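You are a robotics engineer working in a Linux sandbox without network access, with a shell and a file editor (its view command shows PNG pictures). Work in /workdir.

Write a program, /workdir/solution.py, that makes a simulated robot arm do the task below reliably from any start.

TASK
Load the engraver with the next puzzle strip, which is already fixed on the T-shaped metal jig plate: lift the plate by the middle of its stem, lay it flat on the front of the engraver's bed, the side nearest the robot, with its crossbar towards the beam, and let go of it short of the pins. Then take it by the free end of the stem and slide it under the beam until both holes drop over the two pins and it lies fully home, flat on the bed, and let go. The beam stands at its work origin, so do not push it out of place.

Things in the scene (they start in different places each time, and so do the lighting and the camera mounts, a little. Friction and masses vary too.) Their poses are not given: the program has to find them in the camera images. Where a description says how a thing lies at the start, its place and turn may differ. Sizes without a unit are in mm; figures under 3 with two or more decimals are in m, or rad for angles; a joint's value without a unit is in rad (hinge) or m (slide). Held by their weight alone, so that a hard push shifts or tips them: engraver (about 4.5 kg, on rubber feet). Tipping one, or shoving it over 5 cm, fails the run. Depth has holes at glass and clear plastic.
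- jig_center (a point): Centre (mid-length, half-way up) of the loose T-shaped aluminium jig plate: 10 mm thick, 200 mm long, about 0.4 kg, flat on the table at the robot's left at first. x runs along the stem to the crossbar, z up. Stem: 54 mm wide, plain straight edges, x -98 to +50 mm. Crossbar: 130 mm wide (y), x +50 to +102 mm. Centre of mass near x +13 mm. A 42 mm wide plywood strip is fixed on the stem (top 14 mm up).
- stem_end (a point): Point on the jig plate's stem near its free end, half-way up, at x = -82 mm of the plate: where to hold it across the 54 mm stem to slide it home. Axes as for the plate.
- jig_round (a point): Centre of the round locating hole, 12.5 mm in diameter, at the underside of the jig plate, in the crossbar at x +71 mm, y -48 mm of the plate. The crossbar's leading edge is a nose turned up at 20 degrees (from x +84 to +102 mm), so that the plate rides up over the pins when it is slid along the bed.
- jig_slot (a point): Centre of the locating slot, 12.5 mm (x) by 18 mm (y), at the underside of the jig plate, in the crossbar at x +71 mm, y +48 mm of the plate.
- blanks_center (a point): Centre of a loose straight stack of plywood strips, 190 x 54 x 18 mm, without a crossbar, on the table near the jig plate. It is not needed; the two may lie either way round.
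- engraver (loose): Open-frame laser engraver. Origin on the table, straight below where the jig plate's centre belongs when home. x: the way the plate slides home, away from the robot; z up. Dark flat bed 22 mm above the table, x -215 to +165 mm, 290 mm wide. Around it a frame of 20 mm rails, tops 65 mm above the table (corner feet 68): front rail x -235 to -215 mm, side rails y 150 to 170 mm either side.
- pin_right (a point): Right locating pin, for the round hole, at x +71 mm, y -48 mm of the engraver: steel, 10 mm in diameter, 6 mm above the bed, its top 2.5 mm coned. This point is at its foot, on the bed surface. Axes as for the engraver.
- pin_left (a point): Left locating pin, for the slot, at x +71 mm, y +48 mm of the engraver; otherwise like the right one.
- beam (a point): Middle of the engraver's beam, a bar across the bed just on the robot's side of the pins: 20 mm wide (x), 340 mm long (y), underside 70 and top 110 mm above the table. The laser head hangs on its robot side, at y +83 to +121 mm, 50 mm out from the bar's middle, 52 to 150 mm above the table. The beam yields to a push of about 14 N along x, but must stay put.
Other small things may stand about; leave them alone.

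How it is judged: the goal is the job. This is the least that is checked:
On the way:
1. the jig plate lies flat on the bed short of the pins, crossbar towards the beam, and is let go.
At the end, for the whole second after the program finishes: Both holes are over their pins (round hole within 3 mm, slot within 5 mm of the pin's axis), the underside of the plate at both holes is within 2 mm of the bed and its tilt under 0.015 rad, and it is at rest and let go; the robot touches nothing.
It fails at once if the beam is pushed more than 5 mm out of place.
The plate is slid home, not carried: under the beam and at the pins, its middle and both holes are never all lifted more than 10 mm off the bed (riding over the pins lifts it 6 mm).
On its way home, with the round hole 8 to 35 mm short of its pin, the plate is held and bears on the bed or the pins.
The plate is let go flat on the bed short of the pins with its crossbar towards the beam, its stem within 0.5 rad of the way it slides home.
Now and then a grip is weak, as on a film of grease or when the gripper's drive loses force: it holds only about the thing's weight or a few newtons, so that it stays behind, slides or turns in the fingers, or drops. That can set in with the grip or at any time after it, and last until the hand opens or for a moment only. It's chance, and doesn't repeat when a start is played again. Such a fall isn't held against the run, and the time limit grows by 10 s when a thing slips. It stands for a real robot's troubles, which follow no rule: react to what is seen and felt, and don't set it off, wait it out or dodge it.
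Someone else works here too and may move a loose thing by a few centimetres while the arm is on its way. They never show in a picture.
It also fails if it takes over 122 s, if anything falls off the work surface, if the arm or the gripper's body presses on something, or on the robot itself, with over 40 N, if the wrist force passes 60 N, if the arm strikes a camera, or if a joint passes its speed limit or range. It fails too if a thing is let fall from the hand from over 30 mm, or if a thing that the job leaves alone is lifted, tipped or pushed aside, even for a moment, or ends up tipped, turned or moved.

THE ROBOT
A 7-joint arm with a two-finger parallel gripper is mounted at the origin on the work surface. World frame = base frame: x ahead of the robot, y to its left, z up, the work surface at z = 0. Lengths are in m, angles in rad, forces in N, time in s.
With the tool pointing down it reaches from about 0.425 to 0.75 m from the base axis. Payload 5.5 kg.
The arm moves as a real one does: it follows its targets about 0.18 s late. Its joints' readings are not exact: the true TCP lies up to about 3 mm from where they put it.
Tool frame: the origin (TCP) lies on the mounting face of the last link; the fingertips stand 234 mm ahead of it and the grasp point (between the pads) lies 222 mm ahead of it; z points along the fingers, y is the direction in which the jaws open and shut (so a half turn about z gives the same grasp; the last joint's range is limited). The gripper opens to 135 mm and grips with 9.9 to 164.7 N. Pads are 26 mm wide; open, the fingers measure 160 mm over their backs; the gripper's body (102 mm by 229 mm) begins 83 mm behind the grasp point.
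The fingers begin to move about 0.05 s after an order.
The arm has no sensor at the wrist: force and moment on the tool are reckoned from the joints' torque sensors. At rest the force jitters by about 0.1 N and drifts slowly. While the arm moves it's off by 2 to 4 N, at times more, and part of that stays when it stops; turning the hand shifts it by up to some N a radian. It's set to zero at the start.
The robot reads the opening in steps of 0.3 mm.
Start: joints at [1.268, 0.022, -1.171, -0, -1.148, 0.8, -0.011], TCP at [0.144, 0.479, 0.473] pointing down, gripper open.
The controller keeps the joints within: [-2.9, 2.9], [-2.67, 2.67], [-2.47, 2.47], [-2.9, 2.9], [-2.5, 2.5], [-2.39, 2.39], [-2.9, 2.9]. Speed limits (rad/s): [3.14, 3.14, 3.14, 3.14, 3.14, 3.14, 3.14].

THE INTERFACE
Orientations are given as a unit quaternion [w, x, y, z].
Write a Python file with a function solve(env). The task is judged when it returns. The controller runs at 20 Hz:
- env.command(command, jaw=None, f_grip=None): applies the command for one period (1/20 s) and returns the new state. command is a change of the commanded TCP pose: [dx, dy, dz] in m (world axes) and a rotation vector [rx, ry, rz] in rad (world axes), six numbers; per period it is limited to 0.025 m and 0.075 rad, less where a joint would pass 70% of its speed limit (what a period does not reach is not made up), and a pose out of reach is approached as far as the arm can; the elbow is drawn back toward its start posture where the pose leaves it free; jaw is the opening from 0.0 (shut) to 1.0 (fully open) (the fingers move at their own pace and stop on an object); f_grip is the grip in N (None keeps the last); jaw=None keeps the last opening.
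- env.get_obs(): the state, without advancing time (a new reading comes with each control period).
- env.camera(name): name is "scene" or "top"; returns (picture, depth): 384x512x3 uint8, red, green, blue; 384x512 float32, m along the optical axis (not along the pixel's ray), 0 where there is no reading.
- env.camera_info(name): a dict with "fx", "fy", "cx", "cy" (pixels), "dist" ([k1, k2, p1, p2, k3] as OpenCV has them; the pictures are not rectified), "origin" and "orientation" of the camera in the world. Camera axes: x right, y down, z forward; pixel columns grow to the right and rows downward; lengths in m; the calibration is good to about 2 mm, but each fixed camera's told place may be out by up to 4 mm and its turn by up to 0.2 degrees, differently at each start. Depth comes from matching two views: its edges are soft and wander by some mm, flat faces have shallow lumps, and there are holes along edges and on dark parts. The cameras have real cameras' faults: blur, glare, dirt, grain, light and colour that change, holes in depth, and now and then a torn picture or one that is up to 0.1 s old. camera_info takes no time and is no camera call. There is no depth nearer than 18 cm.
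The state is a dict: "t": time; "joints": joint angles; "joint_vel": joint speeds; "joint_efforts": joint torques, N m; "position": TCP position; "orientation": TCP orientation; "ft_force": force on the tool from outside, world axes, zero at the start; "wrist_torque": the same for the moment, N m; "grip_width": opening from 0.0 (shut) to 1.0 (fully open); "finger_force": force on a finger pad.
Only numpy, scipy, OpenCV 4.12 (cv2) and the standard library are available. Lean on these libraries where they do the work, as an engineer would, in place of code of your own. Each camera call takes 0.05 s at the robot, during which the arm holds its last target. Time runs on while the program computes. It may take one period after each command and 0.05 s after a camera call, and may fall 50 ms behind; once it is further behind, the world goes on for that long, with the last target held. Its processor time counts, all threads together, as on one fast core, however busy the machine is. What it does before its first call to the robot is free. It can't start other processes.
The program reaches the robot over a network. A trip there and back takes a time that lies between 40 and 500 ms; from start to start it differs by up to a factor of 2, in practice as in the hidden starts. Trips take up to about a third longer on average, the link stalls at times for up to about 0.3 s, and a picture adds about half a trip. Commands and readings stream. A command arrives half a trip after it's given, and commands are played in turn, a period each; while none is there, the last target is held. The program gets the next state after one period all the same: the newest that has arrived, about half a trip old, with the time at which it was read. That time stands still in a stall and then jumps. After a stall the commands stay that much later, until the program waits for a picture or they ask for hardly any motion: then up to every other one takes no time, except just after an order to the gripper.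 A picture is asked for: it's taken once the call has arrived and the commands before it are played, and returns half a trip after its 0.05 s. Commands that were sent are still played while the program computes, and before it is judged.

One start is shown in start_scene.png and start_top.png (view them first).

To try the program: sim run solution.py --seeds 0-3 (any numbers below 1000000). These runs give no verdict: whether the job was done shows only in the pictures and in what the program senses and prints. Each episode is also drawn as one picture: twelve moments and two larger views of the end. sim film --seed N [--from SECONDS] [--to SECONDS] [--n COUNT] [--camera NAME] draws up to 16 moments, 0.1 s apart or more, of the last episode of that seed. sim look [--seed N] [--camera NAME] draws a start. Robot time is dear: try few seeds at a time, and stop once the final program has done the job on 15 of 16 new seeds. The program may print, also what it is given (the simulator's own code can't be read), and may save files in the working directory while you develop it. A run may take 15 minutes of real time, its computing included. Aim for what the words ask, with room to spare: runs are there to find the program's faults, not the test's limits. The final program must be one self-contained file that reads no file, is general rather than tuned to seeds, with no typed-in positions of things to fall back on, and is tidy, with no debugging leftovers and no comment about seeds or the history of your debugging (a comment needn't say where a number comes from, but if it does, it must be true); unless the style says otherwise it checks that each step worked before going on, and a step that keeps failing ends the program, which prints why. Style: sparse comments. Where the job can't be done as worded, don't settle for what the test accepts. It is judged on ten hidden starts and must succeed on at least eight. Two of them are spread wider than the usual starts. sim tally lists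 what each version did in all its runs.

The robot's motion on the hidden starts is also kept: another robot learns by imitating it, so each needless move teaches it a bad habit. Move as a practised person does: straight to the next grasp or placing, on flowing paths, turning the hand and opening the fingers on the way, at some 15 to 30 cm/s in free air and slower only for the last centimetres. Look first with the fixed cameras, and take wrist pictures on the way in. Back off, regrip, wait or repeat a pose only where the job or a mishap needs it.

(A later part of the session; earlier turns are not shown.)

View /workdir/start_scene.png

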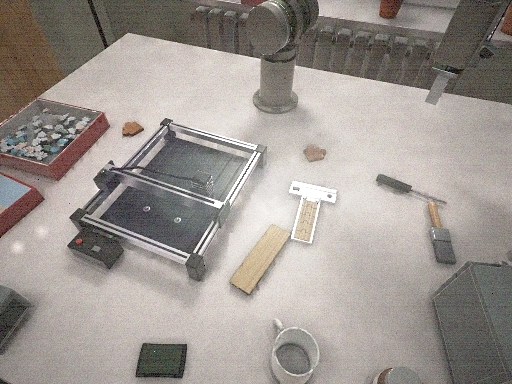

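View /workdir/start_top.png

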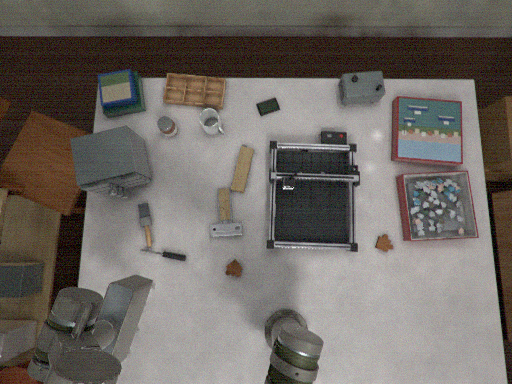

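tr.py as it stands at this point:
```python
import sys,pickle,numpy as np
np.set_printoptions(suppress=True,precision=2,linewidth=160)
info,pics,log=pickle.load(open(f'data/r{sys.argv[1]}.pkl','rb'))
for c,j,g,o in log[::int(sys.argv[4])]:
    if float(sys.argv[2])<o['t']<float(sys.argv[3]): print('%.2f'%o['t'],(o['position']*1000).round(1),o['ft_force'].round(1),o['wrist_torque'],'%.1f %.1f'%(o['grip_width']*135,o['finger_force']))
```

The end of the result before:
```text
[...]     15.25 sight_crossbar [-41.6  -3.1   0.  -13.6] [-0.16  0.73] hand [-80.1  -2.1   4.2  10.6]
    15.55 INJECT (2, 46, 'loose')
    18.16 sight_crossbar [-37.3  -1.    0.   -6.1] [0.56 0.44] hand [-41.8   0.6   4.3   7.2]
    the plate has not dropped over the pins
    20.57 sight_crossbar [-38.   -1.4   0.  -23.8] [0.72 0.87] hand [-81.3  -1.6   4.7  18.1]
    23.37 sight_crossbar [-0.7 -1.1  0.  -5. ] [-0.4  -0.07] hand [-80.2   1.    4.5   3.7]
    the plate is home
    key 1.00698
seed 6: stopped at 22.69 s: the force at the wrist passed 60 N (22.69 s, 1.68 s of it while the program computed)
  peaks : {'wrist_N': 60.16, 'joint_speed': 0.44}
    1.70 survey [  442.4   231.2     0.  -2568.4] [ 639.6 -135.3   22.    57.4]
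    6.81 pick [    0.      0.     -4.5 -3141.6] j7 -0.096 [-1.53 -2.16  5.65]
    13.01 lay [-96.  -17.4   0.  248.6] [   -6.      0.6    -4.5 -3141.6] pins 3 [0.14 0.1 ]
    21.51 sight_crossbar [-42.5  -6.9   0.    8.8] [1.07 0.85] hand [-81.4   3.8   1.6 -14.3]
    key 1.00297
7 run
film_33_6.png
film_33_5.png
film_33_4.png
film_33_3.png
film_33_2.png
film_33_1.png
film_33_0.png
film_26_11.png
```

```bash
cd /workdir; python3 tr.py 1.00297 16.5 23 2; echo; python3 tr.py 1.02002 16.5 24 3
```

View /workdir/pics/film_33_6.png

```text
17.29 [ 466.6 -182.7  333.8] [ 0.9 -1.5 -0. ] [-0.21 -0.11 -0.27] 83.9 0.0
17.38 [ 466.6 -182.8  333.8] [ 1.2 -1.5  0.2] [-0.18 -0.16 -0.29] 83.9 0.0
17.50 [ 466.6 -182.8  333.7] [ 1.3 -1.4  0.1] [-0.17 -0.16 -0.3 ] 83.9 0.0
17.61 [ 466.6 -182.8  333.7] [ 1.1 -1.4 -0. ] [-0.2  -0.14 -0.26] 83.9 0.0
17.69 [ 466.6 -182.8  333.7] [ 1.1 -1.4  0. ] [-0.2  -0.15 -0.29] 83.9 0.0
17.80 [ 466.6 -182.8  333.7] [ 1.2 -1.5 -0. ] [-0.22 -0.14 -0.29] 83.9 0.0
17.88 [ 466.5 -182.8  333.5] [ 1.3 -1.5  0.1] [-0.21 -0.16 -0.3 ] 83.9 0.0
18.00 [ 466.  -182.8  331.3] [ 0.4 -1.8  0.2] [-0.31 -0.   -0.15] 83.9 0.0
18.11 [ 464.9 -182.8  325.9] [ 0.1 -1.3  0.1] [-0.13 -0.02 -0.19] 83.9 0.0
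18.20 [ 465.2 -183.3  320.3] [ 0.7 -0.5  4.1] [ 0.33 -0.25 -0.23] 83.9 0.0
18.27 [ 465.8 -183.8  312.3] [ 0.4 -1.9  3.2] [ 0.15 -0.18 -0.14] 83.9 0.0
18.40 [ 466.  -184.7  294.7] [ 1.8 -0.9  1.8] [ 0.23 -0.35 -0.36] 83.9 0.0
18.48 [ 466.  -185.   283.5] [ 1.  -2.7  1. ] [-0.11 -0.22 -0.34] 83.9 0.0
18.58 [ 466.  -185.2  273. ] [ 0.5 -1.7  0.4] [-0.09 -0.11 -0.19] 83.9 0.0
18.69 [ 466.  -185.3  265.8] [ 1.1 -1.6  0.8] [-0.01 -0.22 -0.28] 83.9 0.0
18.76 [ 466.1 -185.3  263.3] [ 1.  -2.4  0.4] [-0.21 -0.16 -0.3 ] 83.9 0.0
18.89 [ 466.2 -185.3  260.9] [ 0.7 -2.6  0.2] [-0.32 -0.1  -0.3 ] 80.8 0.0
18.99 [ 466.2 -185.3  260.4] [ 0.5 -2.3  0.9] [-0.17 -0.11 -0.23] 63.7 0.0
19.08 [ 466.2 -185.3  260.2] [ 1.1 -2.2  2.4] [-0.12 -0.22 -0.25] 53.7 13.0
19.20 [ 466.2 -185.3  260.2] [-0.5 -1.8  2.7] [-0.04  0.19 -0.26] 53.7 13.0
19.30 [ 466.3 -185.4  260.2] [ 1.  -1.8  3. ] [ 0.09 -0.06 -0.23] 53.7 13.0
19.38 [ 466.3 -185.4  260.2] [-0.3 -1.2  8.5] [ 0.19  0.2  -0.24] 53.7 13.0
19.47 [ 466.3 -185.4  260.2] [-0.3 -1.3  8.9] [ 0.17  0.17 -0.24] 53.7 13.0
19.59 [ 466.3 -185.4  260.2] [-0.1 -1.4  9.4] [ 0.16  0.13 -0.24] 53.7 13.0
19.67 [ 466.3 -185.4  260.2] [-0.  -1.5  9.8] [ 0.16  0.11 -0.23] 53.7 13.0
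19.80 [ 466.4 -185.4  260.2] [-1.9 -1.  12.1] [ 0.34  0.56 -0.17] 53.7 13.0
19.88 [ 466.4 -185.4  260.2] [-1.8 -0.8 11.4] [ 0.42  0.53 -0.16] 53.7 13.0
20.00 [ 466.8 -185.6  259.9] [-2.2  0.8 24.9] [0.69 0.53 0.04] 53.7 13.0
20.06 [ 467.4 -185.2  259. ] [-3.  -2.9 23.1] [-0.51  0.75 -0.04] 53.7 13.0
20.15 [ 470.5 -182.7  257.9] [-6.5 -3.8 27.4] [-0.63  1.52 -0.13] 53.7 13.0
20.15 [ 470.5 -182.7  257.9] [-6.5 -3.8 27.4] [-0.63  1.52 -0.13] 53.7 13.0
20.37 [ 484.9 -171.7  257.5] [-2.  -3.6 17.7] [-0.37  0.64 -0.13] 53.7 22.4
20.50 [ 494.8 -163.7  257.6] [-2.3 -5.  18.2] [-0.56  0.56 -0.2 ] 53.7 21.8
21.56 [ 515.3 -147.   257.6] [-10.4 -19.5  20.9] [-5.18  2.72 -0.49] 53.7 14.8
21.68 [ 515.3 -147.   257.6] [-10.3 -19.4  21. ] [-5.17  2.72 -0.51] 53.7 14.8
21.77 [ 515.3 -146.9  257.6] [-10.4 -19.4  21. ] [-5.17  2.7  -0.51] 53.7 14.8
21.86 [ 515.3 -147.   257.6] [-10.3 -19.4  20.9] [-5.17  2.71 -0.51] 53.7 14.8
21.98 [ 515.3 -147.   257.6] [-10.4 -19.4  21. ] [-5.18  2.72 -0.51] 53.7 14.8
22.06 [ 515.3 -147.   257.6] [-10.3 -19.4  20.9] [-5.17  2.72 -0.5 ] 53.7 14.8
22.15 [ 515.3 -146.9  257.6] [-10.4 -19.4  21. ] [-5.17  2.71 -0.49] 53.7 14.8
22.27 [ 515.3 -147.   257.6] [-10.5 -19.4  19.5] [-5.08  2.64 -0.49] 53.7 14.8
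22.36 [ 515.7 -146.9  257.6] [-14.1 -22.9  23.2] [-6.18  3.6  -0.7 ] 53.7 14.4

17.07 [355.6 -58.8 333.7] [-1.2 -2.  -1.2] [-0.12  0.05  0.09] 83.9 0.0
17.22 [355.6 -58.8 333.6] [-1.  -1.8 -0.9] [-0.12  0.05  0.09] 83.9 0.0
17.37 [355.6 -58.8 333.6] [-1.1 -1.8 -1. ] [-0.09  0.05  0.08] 83.9 0.0
17.48 [355.6 -58.8 333.6] [-1.1 -1.8 -1. ] [-0.1   0.06  0.08] 83.9 0.0
17.67 [355.4 -58.7 333.3] [-0.6 -1.9 -0.5] [-0.11  0.03  0.09] 83.9 0.0
17.82 [354.5 -58.6 328.1] [ 0.4 -0.8 -0. ] [-0.04 -0.01  0.04] 83.9 0.0
17.93 [354.8 -58.6 320. ] [ 0.7 -1.2  1.2] [-0.06  0.02  0.04] 83.9 0.0
18.12 [354.8 -58.5 297.5] [ 0.7 -2.4  1.2] [-0.12  0.    0.09] 83.9 0.0
18.27 [354.9 -58.3 278. ] [ 0.7 -1.8 -0.2] [-0.09  0.01  0.06] 83.9 0.0
18.42 [354.9 -58.3 267. ] [ 0.4 -3.1 -1.8] [-0.19 -0.05  0.12] 83.9 0.0
18.56 [354.9 -58.3 262.3] [ 0.6 -2.4 -1.1] [-0.14 -0.04  0.1 ] 83.9 0.0
18.70 [354.9 -58.3 260.9] [ 0.2 -1.1 -1. ] [-0.07 -0.03  0.04] 68.3 0.0
18.85 [355.  -58.3 260.6] [-0.3 -0.6  2.5] [0.05 0.17 0.07] 54.0 12.9
19.00 [355.  -58.3 260.6] [-1.1 -0.8  5.1] [0.01 0.34 0.07] 54.0 12.9
19.15 [355.1 -58.3 260.6] [-1.5 -0.9  6.3] [0.02 0.39 0.06] 54.0 12.9
19.32 [355.2 -58.4 260.6] [-1.8 -1.1  7.7] [0.02 0.47 0.08] 54.0 12.9
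19.45 [355.3 -58.4 260.6] [-2.  -1.1  8.6] [0.05 0.52 0.08] 54.0 12.9
19.62 [355.5 -58.4 260.6] [-1.9 -1.5  6.8] [0.03 0.45 0.1 ] 54.0 12.9
19.73 [356.1 -58.5 259.8] [-1.8 -2.5 19.8] [-0.37  0.4  -0.06] 53.7 13.0
19.92 [364.1 -60.7 257.7] [-4.5  1.3 20.5] [0.34 0.98 0.07] 53.7 13.0
20.07 [376.7 -66.1 257.8] [-5.   0.3 18. ] [0.29 0.93 0.11] 53.7 13.0
20.18 [386.2 -70.4 257.8] [-4.5 -1.2 19.8] [0.19 0.98 0.15] 53.7 13.0
21.28 [422.6 -87.2 257.9] [-4.4  0.  18.7] [0.18 0.93 0.1 ] 53.7 13.0
21.43 [422.6 -87.2 257.9] [-4.3 -0.  18.8] [0.18 0.94 0.11] 53.7 13.0
21.58 [422.6 -87.2 257.9] [-4.3  0.  18.8] [0.18 0.93 0.11] 53.7 13.0
21.73 [422.6 -87.2 257.9] [-4.3  0.  18.8] [0.18 0.94 0.1 ] 53.7 13.0
21.89 [422.6 -87.2 257.9] [-4.3 -0.  18.8] [0.19 0.94 0.1 ] 53.7 13.0
22.02 [423.1 -87.3 257.9] [-5.3 -0.1 19.2] [0.11 1.12 0.06] 53.7 13.0
22.20 [426.4 -88.  257.9] [-4.9 -0.3 18.2] [0.08 1.04 0.09] 53.7 13.0
22.30 [429.4 -89.  258. ] [-3.4  0.4 17.6] [0.17 0.9  0.04] 53.7 13.0
22.49 [435.2 -90.7 258. ] [-7.1 -0.5 18.9] [0.21 1.34 0.03] 53.7 13.0
22.64 [440.6 -92.2 258. ] [-6.2 -1.  16.9] [0.12 1.23 0.05] 53.7 13.0
22.77 [445.4 -93.6 258. ] [-5.7  0.3 16.6] [ 0.18  1.2  -0.01] 53.7 13.0
22.93 [451.6 -95.3 258.1] [-2.2 -0.8 13.3] [0.13 0.48 0.06] 53.7 13.0
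23.08 [457.1 -96.8 258.2] [-2.5 -0.7 13. ] [0.18 0.5  0.08] 53.7 13.0
23.24 [461.5 -98.  257.9] [-0.1 -0.   2. ] [ 0.07  0.18 -0.  ] 53.7 13.0
23.38 [462.5 -98.4 257.7] [-0.6 -0.3  4.3] [0.1  0.23 0.08] 53.7 13.0
```

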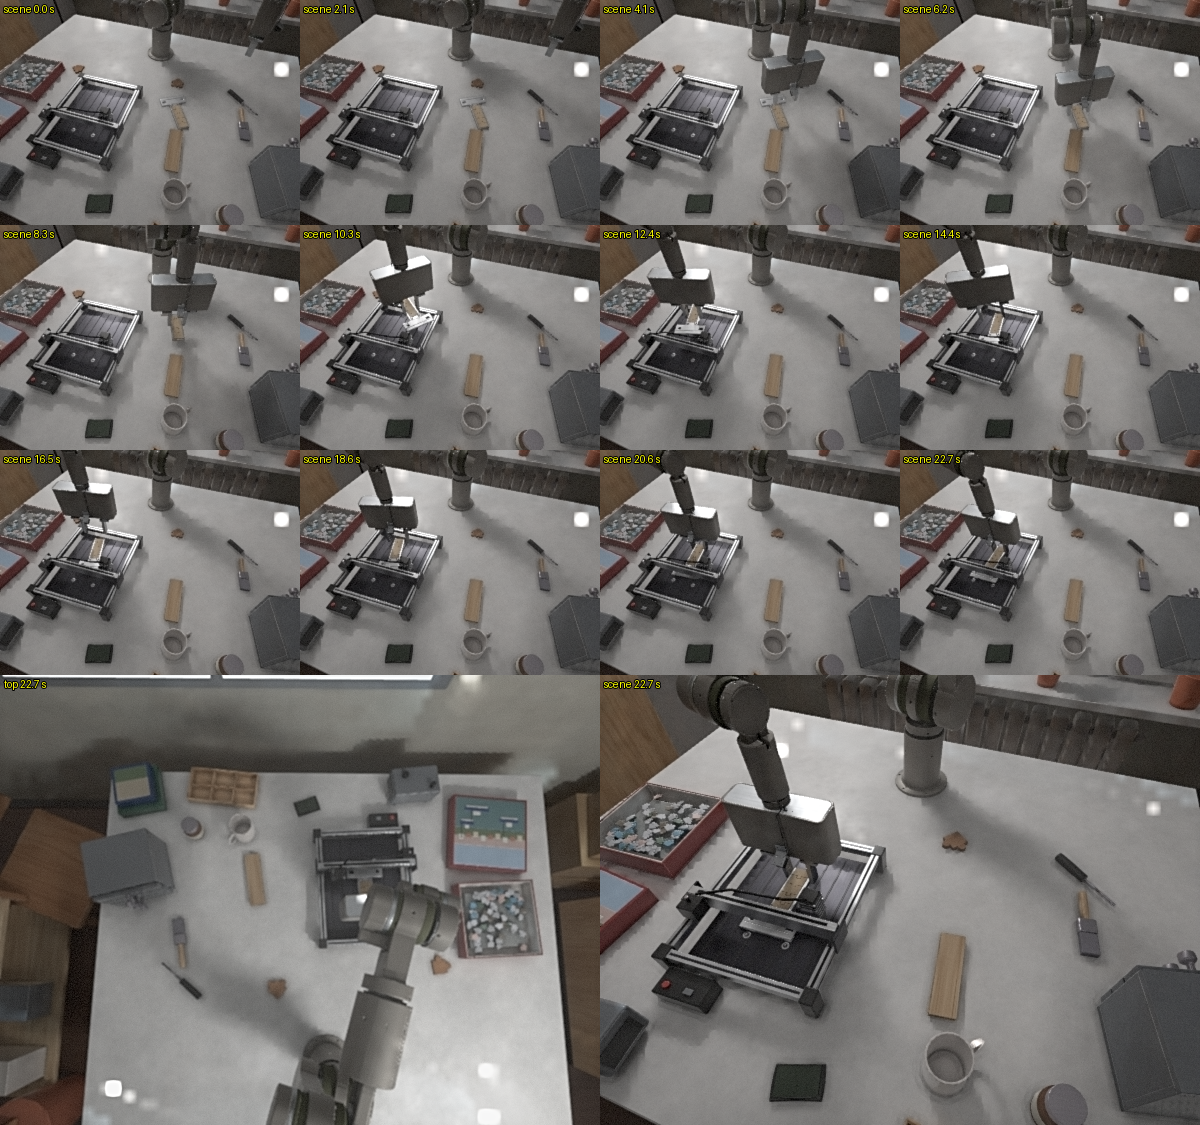

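```bash
cd /workdir; cat > tz.py <<'E'
import sys,pickle,numpy as np
from scipy.spatial.transform import Rotation as R
np.set_printoptions(suppress=True,precision=1,linewidth=170)
info,pics,log=pickle.load(open(f'data/r{sys.argv[1]}.pkl','rb'))
P=pics[0][2]['position']+np.cumsum([l[0][:3] for l in log],0)
for p,(c,j,g,o) in list(zip(P,log))[::int(sys.argv[4])]:
    if float(sys.argv[2])<o['t']<float(sys.argv[3]): print('%.2f'%o['t'],p*1000,o['position']*1000,R.from_quat(o['orientation'],scalar_first=True).as_matrix()[:2,2]*1000,o['ft_force'],'%.1f'%(o['grip_width']*135),o['joint_efforts'][[1,2,4]])
E
python3 tz.py 1.00297 16.5 22 3; echo; python3 tz.py 1.00149 10 20 3
```

```text
17.29 [ 466.6 -182.8  332.4] [ 466.6 -182.7  333.8] [0.  0.7] [ 0.9 -1.5 -0. ] 83.9 [-73.6  25.1  -3.1]
17.45 [ 466.5 -183.4  323.4] [ 466.6 -182.8  333.7] [0.1 0.7] [ 1.1 -1.4  0.1] 83.9 [-73.5  24.9  -3.1]
17.61 [ 466.2 -184.6  303.7] [ 466.6 -182.8  333.7] [0.2 0.7] [ 1.1 -1.4 -0. ] 83.9 [-73.6  25.1  -3.1]
17.75 [ 466.1 -185.3  282.3] [ 466.6 -182.8  333.7] [0.2 0.6] [ 1.2 -1.5 -0. ] 83.9 [-73.6  25.   -3.1]
17.88 [ 466.1 -185.4  267.1] [ 466.5 -182.8  333.5] [0.1 0.7] [ 1.3 -1.5  0.1] 83.9 [-72.   24.3  -2.5]
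18.05 [ 466.1 -185.4  260.9] [ 465.5 -182.8  329. ] [-0.9  1.1] [ 0.6 -2.1  0.9] 83.9 [-46.3  22.8   6.7]
18.20 [ 466.1 -185.4  259.5] [ 465.2 -183.3  320.3] [3.  0.4] [ 0.7 -0.5  4.1] 83.9 [-2.9 19.8  8.2]
18.36 [ 466.1 -185.4  259.5] [ 466.  -184.5  300.7] [4.3 0.9] [-0.1 -2.2  0.9] 83.9 [-9.6 23.8  8.2]
18.48 [ 466.1 -185.4  259.5] [ 466.  -185.   283.5] [2.3 1.7] [ 1.  -2.7  1. ] 83.9 [-11.5  24.4   7.3]
18.64 [ 466.1 -185.4  259.5] [ 466.  -185.2  268.6] [1.3 2.1] [-0.1 -1.6  0.2] 83.9 [-13.3  26.    7.7]
18.76 [ 466.1 -185.4  259.5] [ 466.1 -185.3  263.3] [1.3 2.1] [ 1.  -2.4  0.4] 83.9 [-12.8  24.9   7. ]
18.94 [ 466.1 -185.4  259.5] [ 466.2 -185.3  260.6] [1.5 2. ] [ 0.5 -2.1  0.8] 73.0 [-12.2  24.4   7.3]
19.08 [ 466.1 -185.4  259.5] [ 466.2 -185.3  260.2] [1.5 2. ] [ 1.1 -2.2  2.4] 53.7 [-11.7  23.4   7.8]
19.25 [ 466.2 -185.3  259.5] [ 466.3 -185.4  260.3] [1.8 1.9] [ 0.2 -1.6  1. ] 53.7 [-11.9  21.8   7.6]
19.38 [ 468.8 -183.1  259.5] [ 466.3 -185.4  260.2] [2.  1.8] [-0.3 -1.2  8.5] 53.7 [-12.2  21.5   7.7]
19.55 [ 477.2 -176.   259.5] [ 466.3 -185.4  260.2] [2.  1.8] [-0.2 -1.3  9.2] 53.7 [-12.9  21.1   8.2]
19.67 [ 488.2 -166.8  259.6] [ 466.3 -185.4  260.2] [2.  1.8] [-0.  -1.5  9.8] 53.7 [-13.4  20.8   8.6]
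19.83 [ 499.3 -157.5  259.7] [ 466.4 -185.4  260.2] [2.3 1.7] [-1.8 -1.1 12. ] 53.7 [-12.8  20.9   8.2]
20.00 [ 510.  -148.6  259.8] [ 466.8 -185.6  259.9] [2.9 1.5] [-2.2  0.8 24.9] 53.7 [ 1.  34.4  8.5]
20.14 [ 516.5 -143.1  259.8] [ 470.  -183.1  258. ] [2.2 1.6] [-6.4 -3.8 26.9] 53.7 [ 0.3 46.9  9.3]
20.15 [ 517.7 -142.1  259.9] [ 470.5 -182.7  257.9] [2.4 1.5] [-6.5 -3.8 27.4] 53.7 [ 0.6 46.7  9.4]
20.44 [ 517.7 -142.1  259.9] [ 490.5 -167.2  257.5] [6.8 0.2] [-1.1 -3.5 17.9] 53.7 [-4.5 48.6  7.3]
21.56 [ 517.8 -142.1  259.9] [ 515.3 -147.   257.6] [3.9 0.9] [-10.4 -19.5  20.9] 53.7 [-7.7 48.7  9.1]
21.73 [ 519.2 -141.8  259.9] [ 515.3 -147.   257.6] [3.8 0.9] [-10.4 -19.4  21. ] 53.7 [-7.6 48.7  9.1]
21.86 [ 523.6 -140.9  260. ] [ 515.3 -147.   257.6] [3.9 0.9] [-10.3 -19.4  20.9] 53.7 [-7.7 48.7  9.1]

10.07 [406.7 -77.8 333.2] [366.9  16.6 338.6] [-0.2  1.2] [ 1.8  0.7 -4. ] 53.4 [-3.1 42.5  3.6]
10.24 [407.2 -78.5 333.2] [370.8  -7.8 337. ] [-1.4  1.2] [ 1.   1.2 -3.2] 53.4 [ 8.  59.   8.4]
10.38 [407.2 -78.5 333.2] [379.2 -27.7 337.2] [4.6 0.8] [ 1.5 -0.2 -4.4] 53.4 [ 7.3 59.1  8.2]
11.52 [407.7 -78.6 332.6] [407.3 -77.8 333.8] [-0.3  1.3] [ 1.5 -3.  -4.5] 53.4 [-1.5 58.4  7.5]
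11.63 [413.5 -79.  326. ] [407.3 -77.8 333.7] [-0.2  1.2] [ 1.4 -3.  -4.3] 53.4 [-1.5 58.4  7.5]
11.81 [422.1 -79.7 309.7] [407.3 -77.9 333.7] [-0.3  0.9] [ 1.8 -2.8 -4.6] 53.4 [-1.5 58.3  7.4]
11.96 [424.6 -79.9 288.8] [407.2 -78.5 333.8] [-0.6 -0.7] [ 3.  -2.8 -4.6] 53.4 [-1.4 57.9  6.8]
12.12 [424.7 -79.9 271.1] [407.3 -78.5 333.8] [-0.4 -0.8] [ 2.8 -2.6 -4.1] 53.4 [ 2.2 57.9  7.1]
12.27 [424.7 -79.9 262.3] [409.1 -78.9 331.1] [-2.8 -0.3] [ 0.9 -2.2 -3.3] 53.4 [ 3.1 59.   8.7]
12.40 [424.7 -79.9 259.8] [414.1 -79.9 324. ] [-7.5  0.7] [-0.5 -2.9 -3.3] 53.4 [ 1.1 40.8  8.6]
12.53 [424.7 -79.9 259.6] [422.3 -81.8 312.6] [ 3.  -2.8] [ 4.  -3.  -2.3] 53.4 [-0.9 21.2  5.8]
12.70 [424.7 -79.9 259.6] [424.7 -81.3 289.1] [ 0.3 -2.7] [ 3.2 -3.1 -3.1] 53.4 [-3.8 24.7  6.5]
12.87 [424.7 -79.9 259.6] [424.8 -80.5 271.2] [-0.9 -2.5] [ 3.  -4.1 -3. ] 53.4 [-4.8 25.6  6. ]
12.96 [424.  -79.9 260.3] [424.7 -80.3 265.7] [-1.  -2.5] [ 3.3 -4.5 -2.9] 53.4 [-4.7 25.2  5.8]
13.15 [416.3 -80.  265.1] [424.7 -80.1 261.2] [-0.6 -2.6] [ 3.7 -3.5 -2.6] 53.4 [-4.  24.3  5.8]
13.32 [397.9 -80.1 267.6] [424.7 -80.1 260.5] [-0.5 -2.6] [ 2.9 -4.2 -2.3] 53.7 [-3.8 24.3  6.1]
13.45 [376.6 -80.3 267.6] [424.9 -80.1 260.5] [ 0.1 -2.7] [ 2.3 -3.6  1. ] 73.6 [-4.1 22.8  6.2]
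13.58 [358.3 -80.4 265.1] [424.9 -80.1 260.5] [ 0.2 -2.7] [ 2.2 -3.5  0.8] 83.2 [-8.4 21.1  6. ]
13.77 [350.6 -80.5 260.3] [423.5 -79.8 259.7] [-1.4 -2.4] [ 5.2 -3.8 -1.3] 83.9 [-73.4  23.5  -7.9]
13.88 [349.9 -80.5 259.6] [416.  -78.6 263.1] [-3. -2.] [ 4.2 -1.4  0.1] 83.9 [-69.5  20.6  -6.6]
14.05 [349.9 -80.5 259.6] [397.9 -78.9 266.7] [-2.  -2.2] [ 4.4 -2.5 -0.4] 83.9 [-65.   20.7  -6.5]
14.22 [349.9 -80.5 259.6] [376.4 -79.2 267. ] [-2.  -2.2] [ 3.1 -3.4 -0.2] 83.9 [-58.8  21.5  -5.3]
14.32 [349.9 -80.5 259.6] [364.8 -79.3 265.4] [-2.2 -2.2] [ 3.2 -3.4  0.2] 83.9 [-53.8  21.9  -4.9]
14.52 [349.9 -80.5 259.6] [352.6 -80.  261.2] [-1.4 -2.3] [ 3.5 -3.8  0.1] 81.7 [-50.9  23.4  -5.1]
14.66 [349.9 -80.5 259.6] [350.7 -80.4 260.4] [-0.6 -2.6] [ 3.7 -3.8 -0.9] 57.2 [-51.7  23.2  -5.5]
14.82 [349.9 -80.5 259.6] [350.3 -80.6 260.3] [ 0.  -2.7] [ 4.3 -3.1  0.2] 53.7 [-51.3  22.3  -5.5]
14.97 [351.4 -80.5 259.6] [350.1 -80.6 260.3] [ 0.1 -2.7] [ 4.6 -3.1  1.1] 53.7 [-51.   21.9  -4.8]
15.12 [359.8 -80.4 259.7] [350.  -80.7 260.3] [ 0.1 -2.7] [ 4.7 -3.3  2. ] 53.7 [-50.6  21.4  -3.5]
15.26 [373.3 -80.3 259.8] [350.  -80.7 260.3] [ 0.3 -2.7] [ 4.9 -3.6  2.9] 53.7 [-50.2  20.9  -1.8]
15.38 [387.3 -80.2 259.9] [349.9 -80.6 260.3] [ 0.3 -2.7] [ 5.  -3.8  3.7] 53.7 [-49.7  20.5   0.1]
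15.56 [399.7 -80.1 260. ] [349.9 -80.6 260.3] [ 0.3 -2.8] [ 5.1 -3.9  4. ] 53.7 [-30.8  26.    5.2]
15.72 [405.4 -80.1 260. ] [351.2 -81.  260.1] [ 1.4 -3.1] [-1.4 -1.5 24.2] 53.7 [18.4 46.6  7.7]
15.83 [405.9 -80.1 260. ] [356.5 -81.9 260.1] [ 0.6 -2.8] [-4.1 -3.4 20.5] 53.7 [16.4 49.2  9.2]
16.01 [405.9 -80.1 260. ] [370.6 -82.3 260.2] [ 1.3 -3. ] [-2.4 -2.7 17.9] 53.7 [13.2 49.6  8.2]
17.18 [406.1 -80.1 260. ] [403.  -82.4 260.3] [ 1.2 -3. ] [-1.2 -3.  14.3] 53.7 [ 4.5 49.8  7.3]
17.32 [408.5 -79.8 260.1] [403.1 -82.4 260.3] [ 1.3 -3. ] [-1.1 -3.  14.3] 53.7 [ 4.5 49.8  7.3]
17.48 [413.5 -79.1 260.1] [403.1 -82.3 260.3] [ 1.2 -2.9] [-1.2 -3.  14.2] 53.7 [ 4.5 49.8  7.3]
17.63 [419.3 -78.3 260.2] [403.  -82.4 260.3] [ 1.2 -3. ] [-1.2 -3.  14.1] 53.7 [ 4.5 49.9  7.3]
17.78 [425.  -77.6 260.3] [403.1 -82.4 260.3] [ 1.2 -3. ] [-1.3 -3.  14.2] 53.7 [ 7.9 51.2  7.6]
17.92 [430.7 -76.8 260.3] [403.9 -82.3 260.3] [ 1.6 -3.1] [-1.1 -3.  13.6] 53.7 [ 5.5 50.5  7.5]
18.08 [436.4 -76.1 260.4] [407.3 -81.9 260.3] [ 1.1 -2.9] [-0.2 -3.2 14.2] 53.7 [ 5.  49.5  7. ]
18.23 [442.1 -75.3 260.5] [411.4 -81.4 260.4] [ 1.1 -2.9] [-1.6 -4.5 12.1] 53.7 [ 4.4 51.4  7.7]
18.38 [447.2 -74.7 260.5] [416.8 -80.6 260.4] [ 0.5 -2.8] [-2.3 -4.9 14.1] 53.7 [ 4.2 50.9  7.9]
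18.53 [449.5 -74.4 260.5] [422.3 -79.9 260.5] [ 0.1 -2.7] [-2.3 -4.3 15.1] 53.7 [ 4.  50.3  7.8]
18.68 [449.7 -74.3 260.5] [427.4 -79.3 260.6] [-0.  -2.7] [-3.1 -3.2 13.6] 53.7 [ 2.5 51.6  8.4]
18.81 [449.7 -74.3 260.5] [432.3 -78.7 260.7] [ 0.1 -2.7] [-1.3 -3.1 11.6] 53.7 [ 1.8 51.3  7.9]
18.95 [449.7 -74.3 260.5] [437.9 -78.1 260.8] [ 1.7 -3. ] [ 0.6 -5.   9.9] 53.7 [ 0.5 51.2  6.6]
19.13 [449.7 -74.3 260.5] [444.  -77.4 260.6] [ 2.9 -3.2] [ 3.1 -3.1  4.2] 53.7 [-3.7 52.9  5.5]
19.28 [449.7 -74.3 260.5] [446.5 -76.5 260.3] [-0.3 -2.6] [ 1.6 -3.4 -0.6] 53.7 [-6.  56.   6.7]
```

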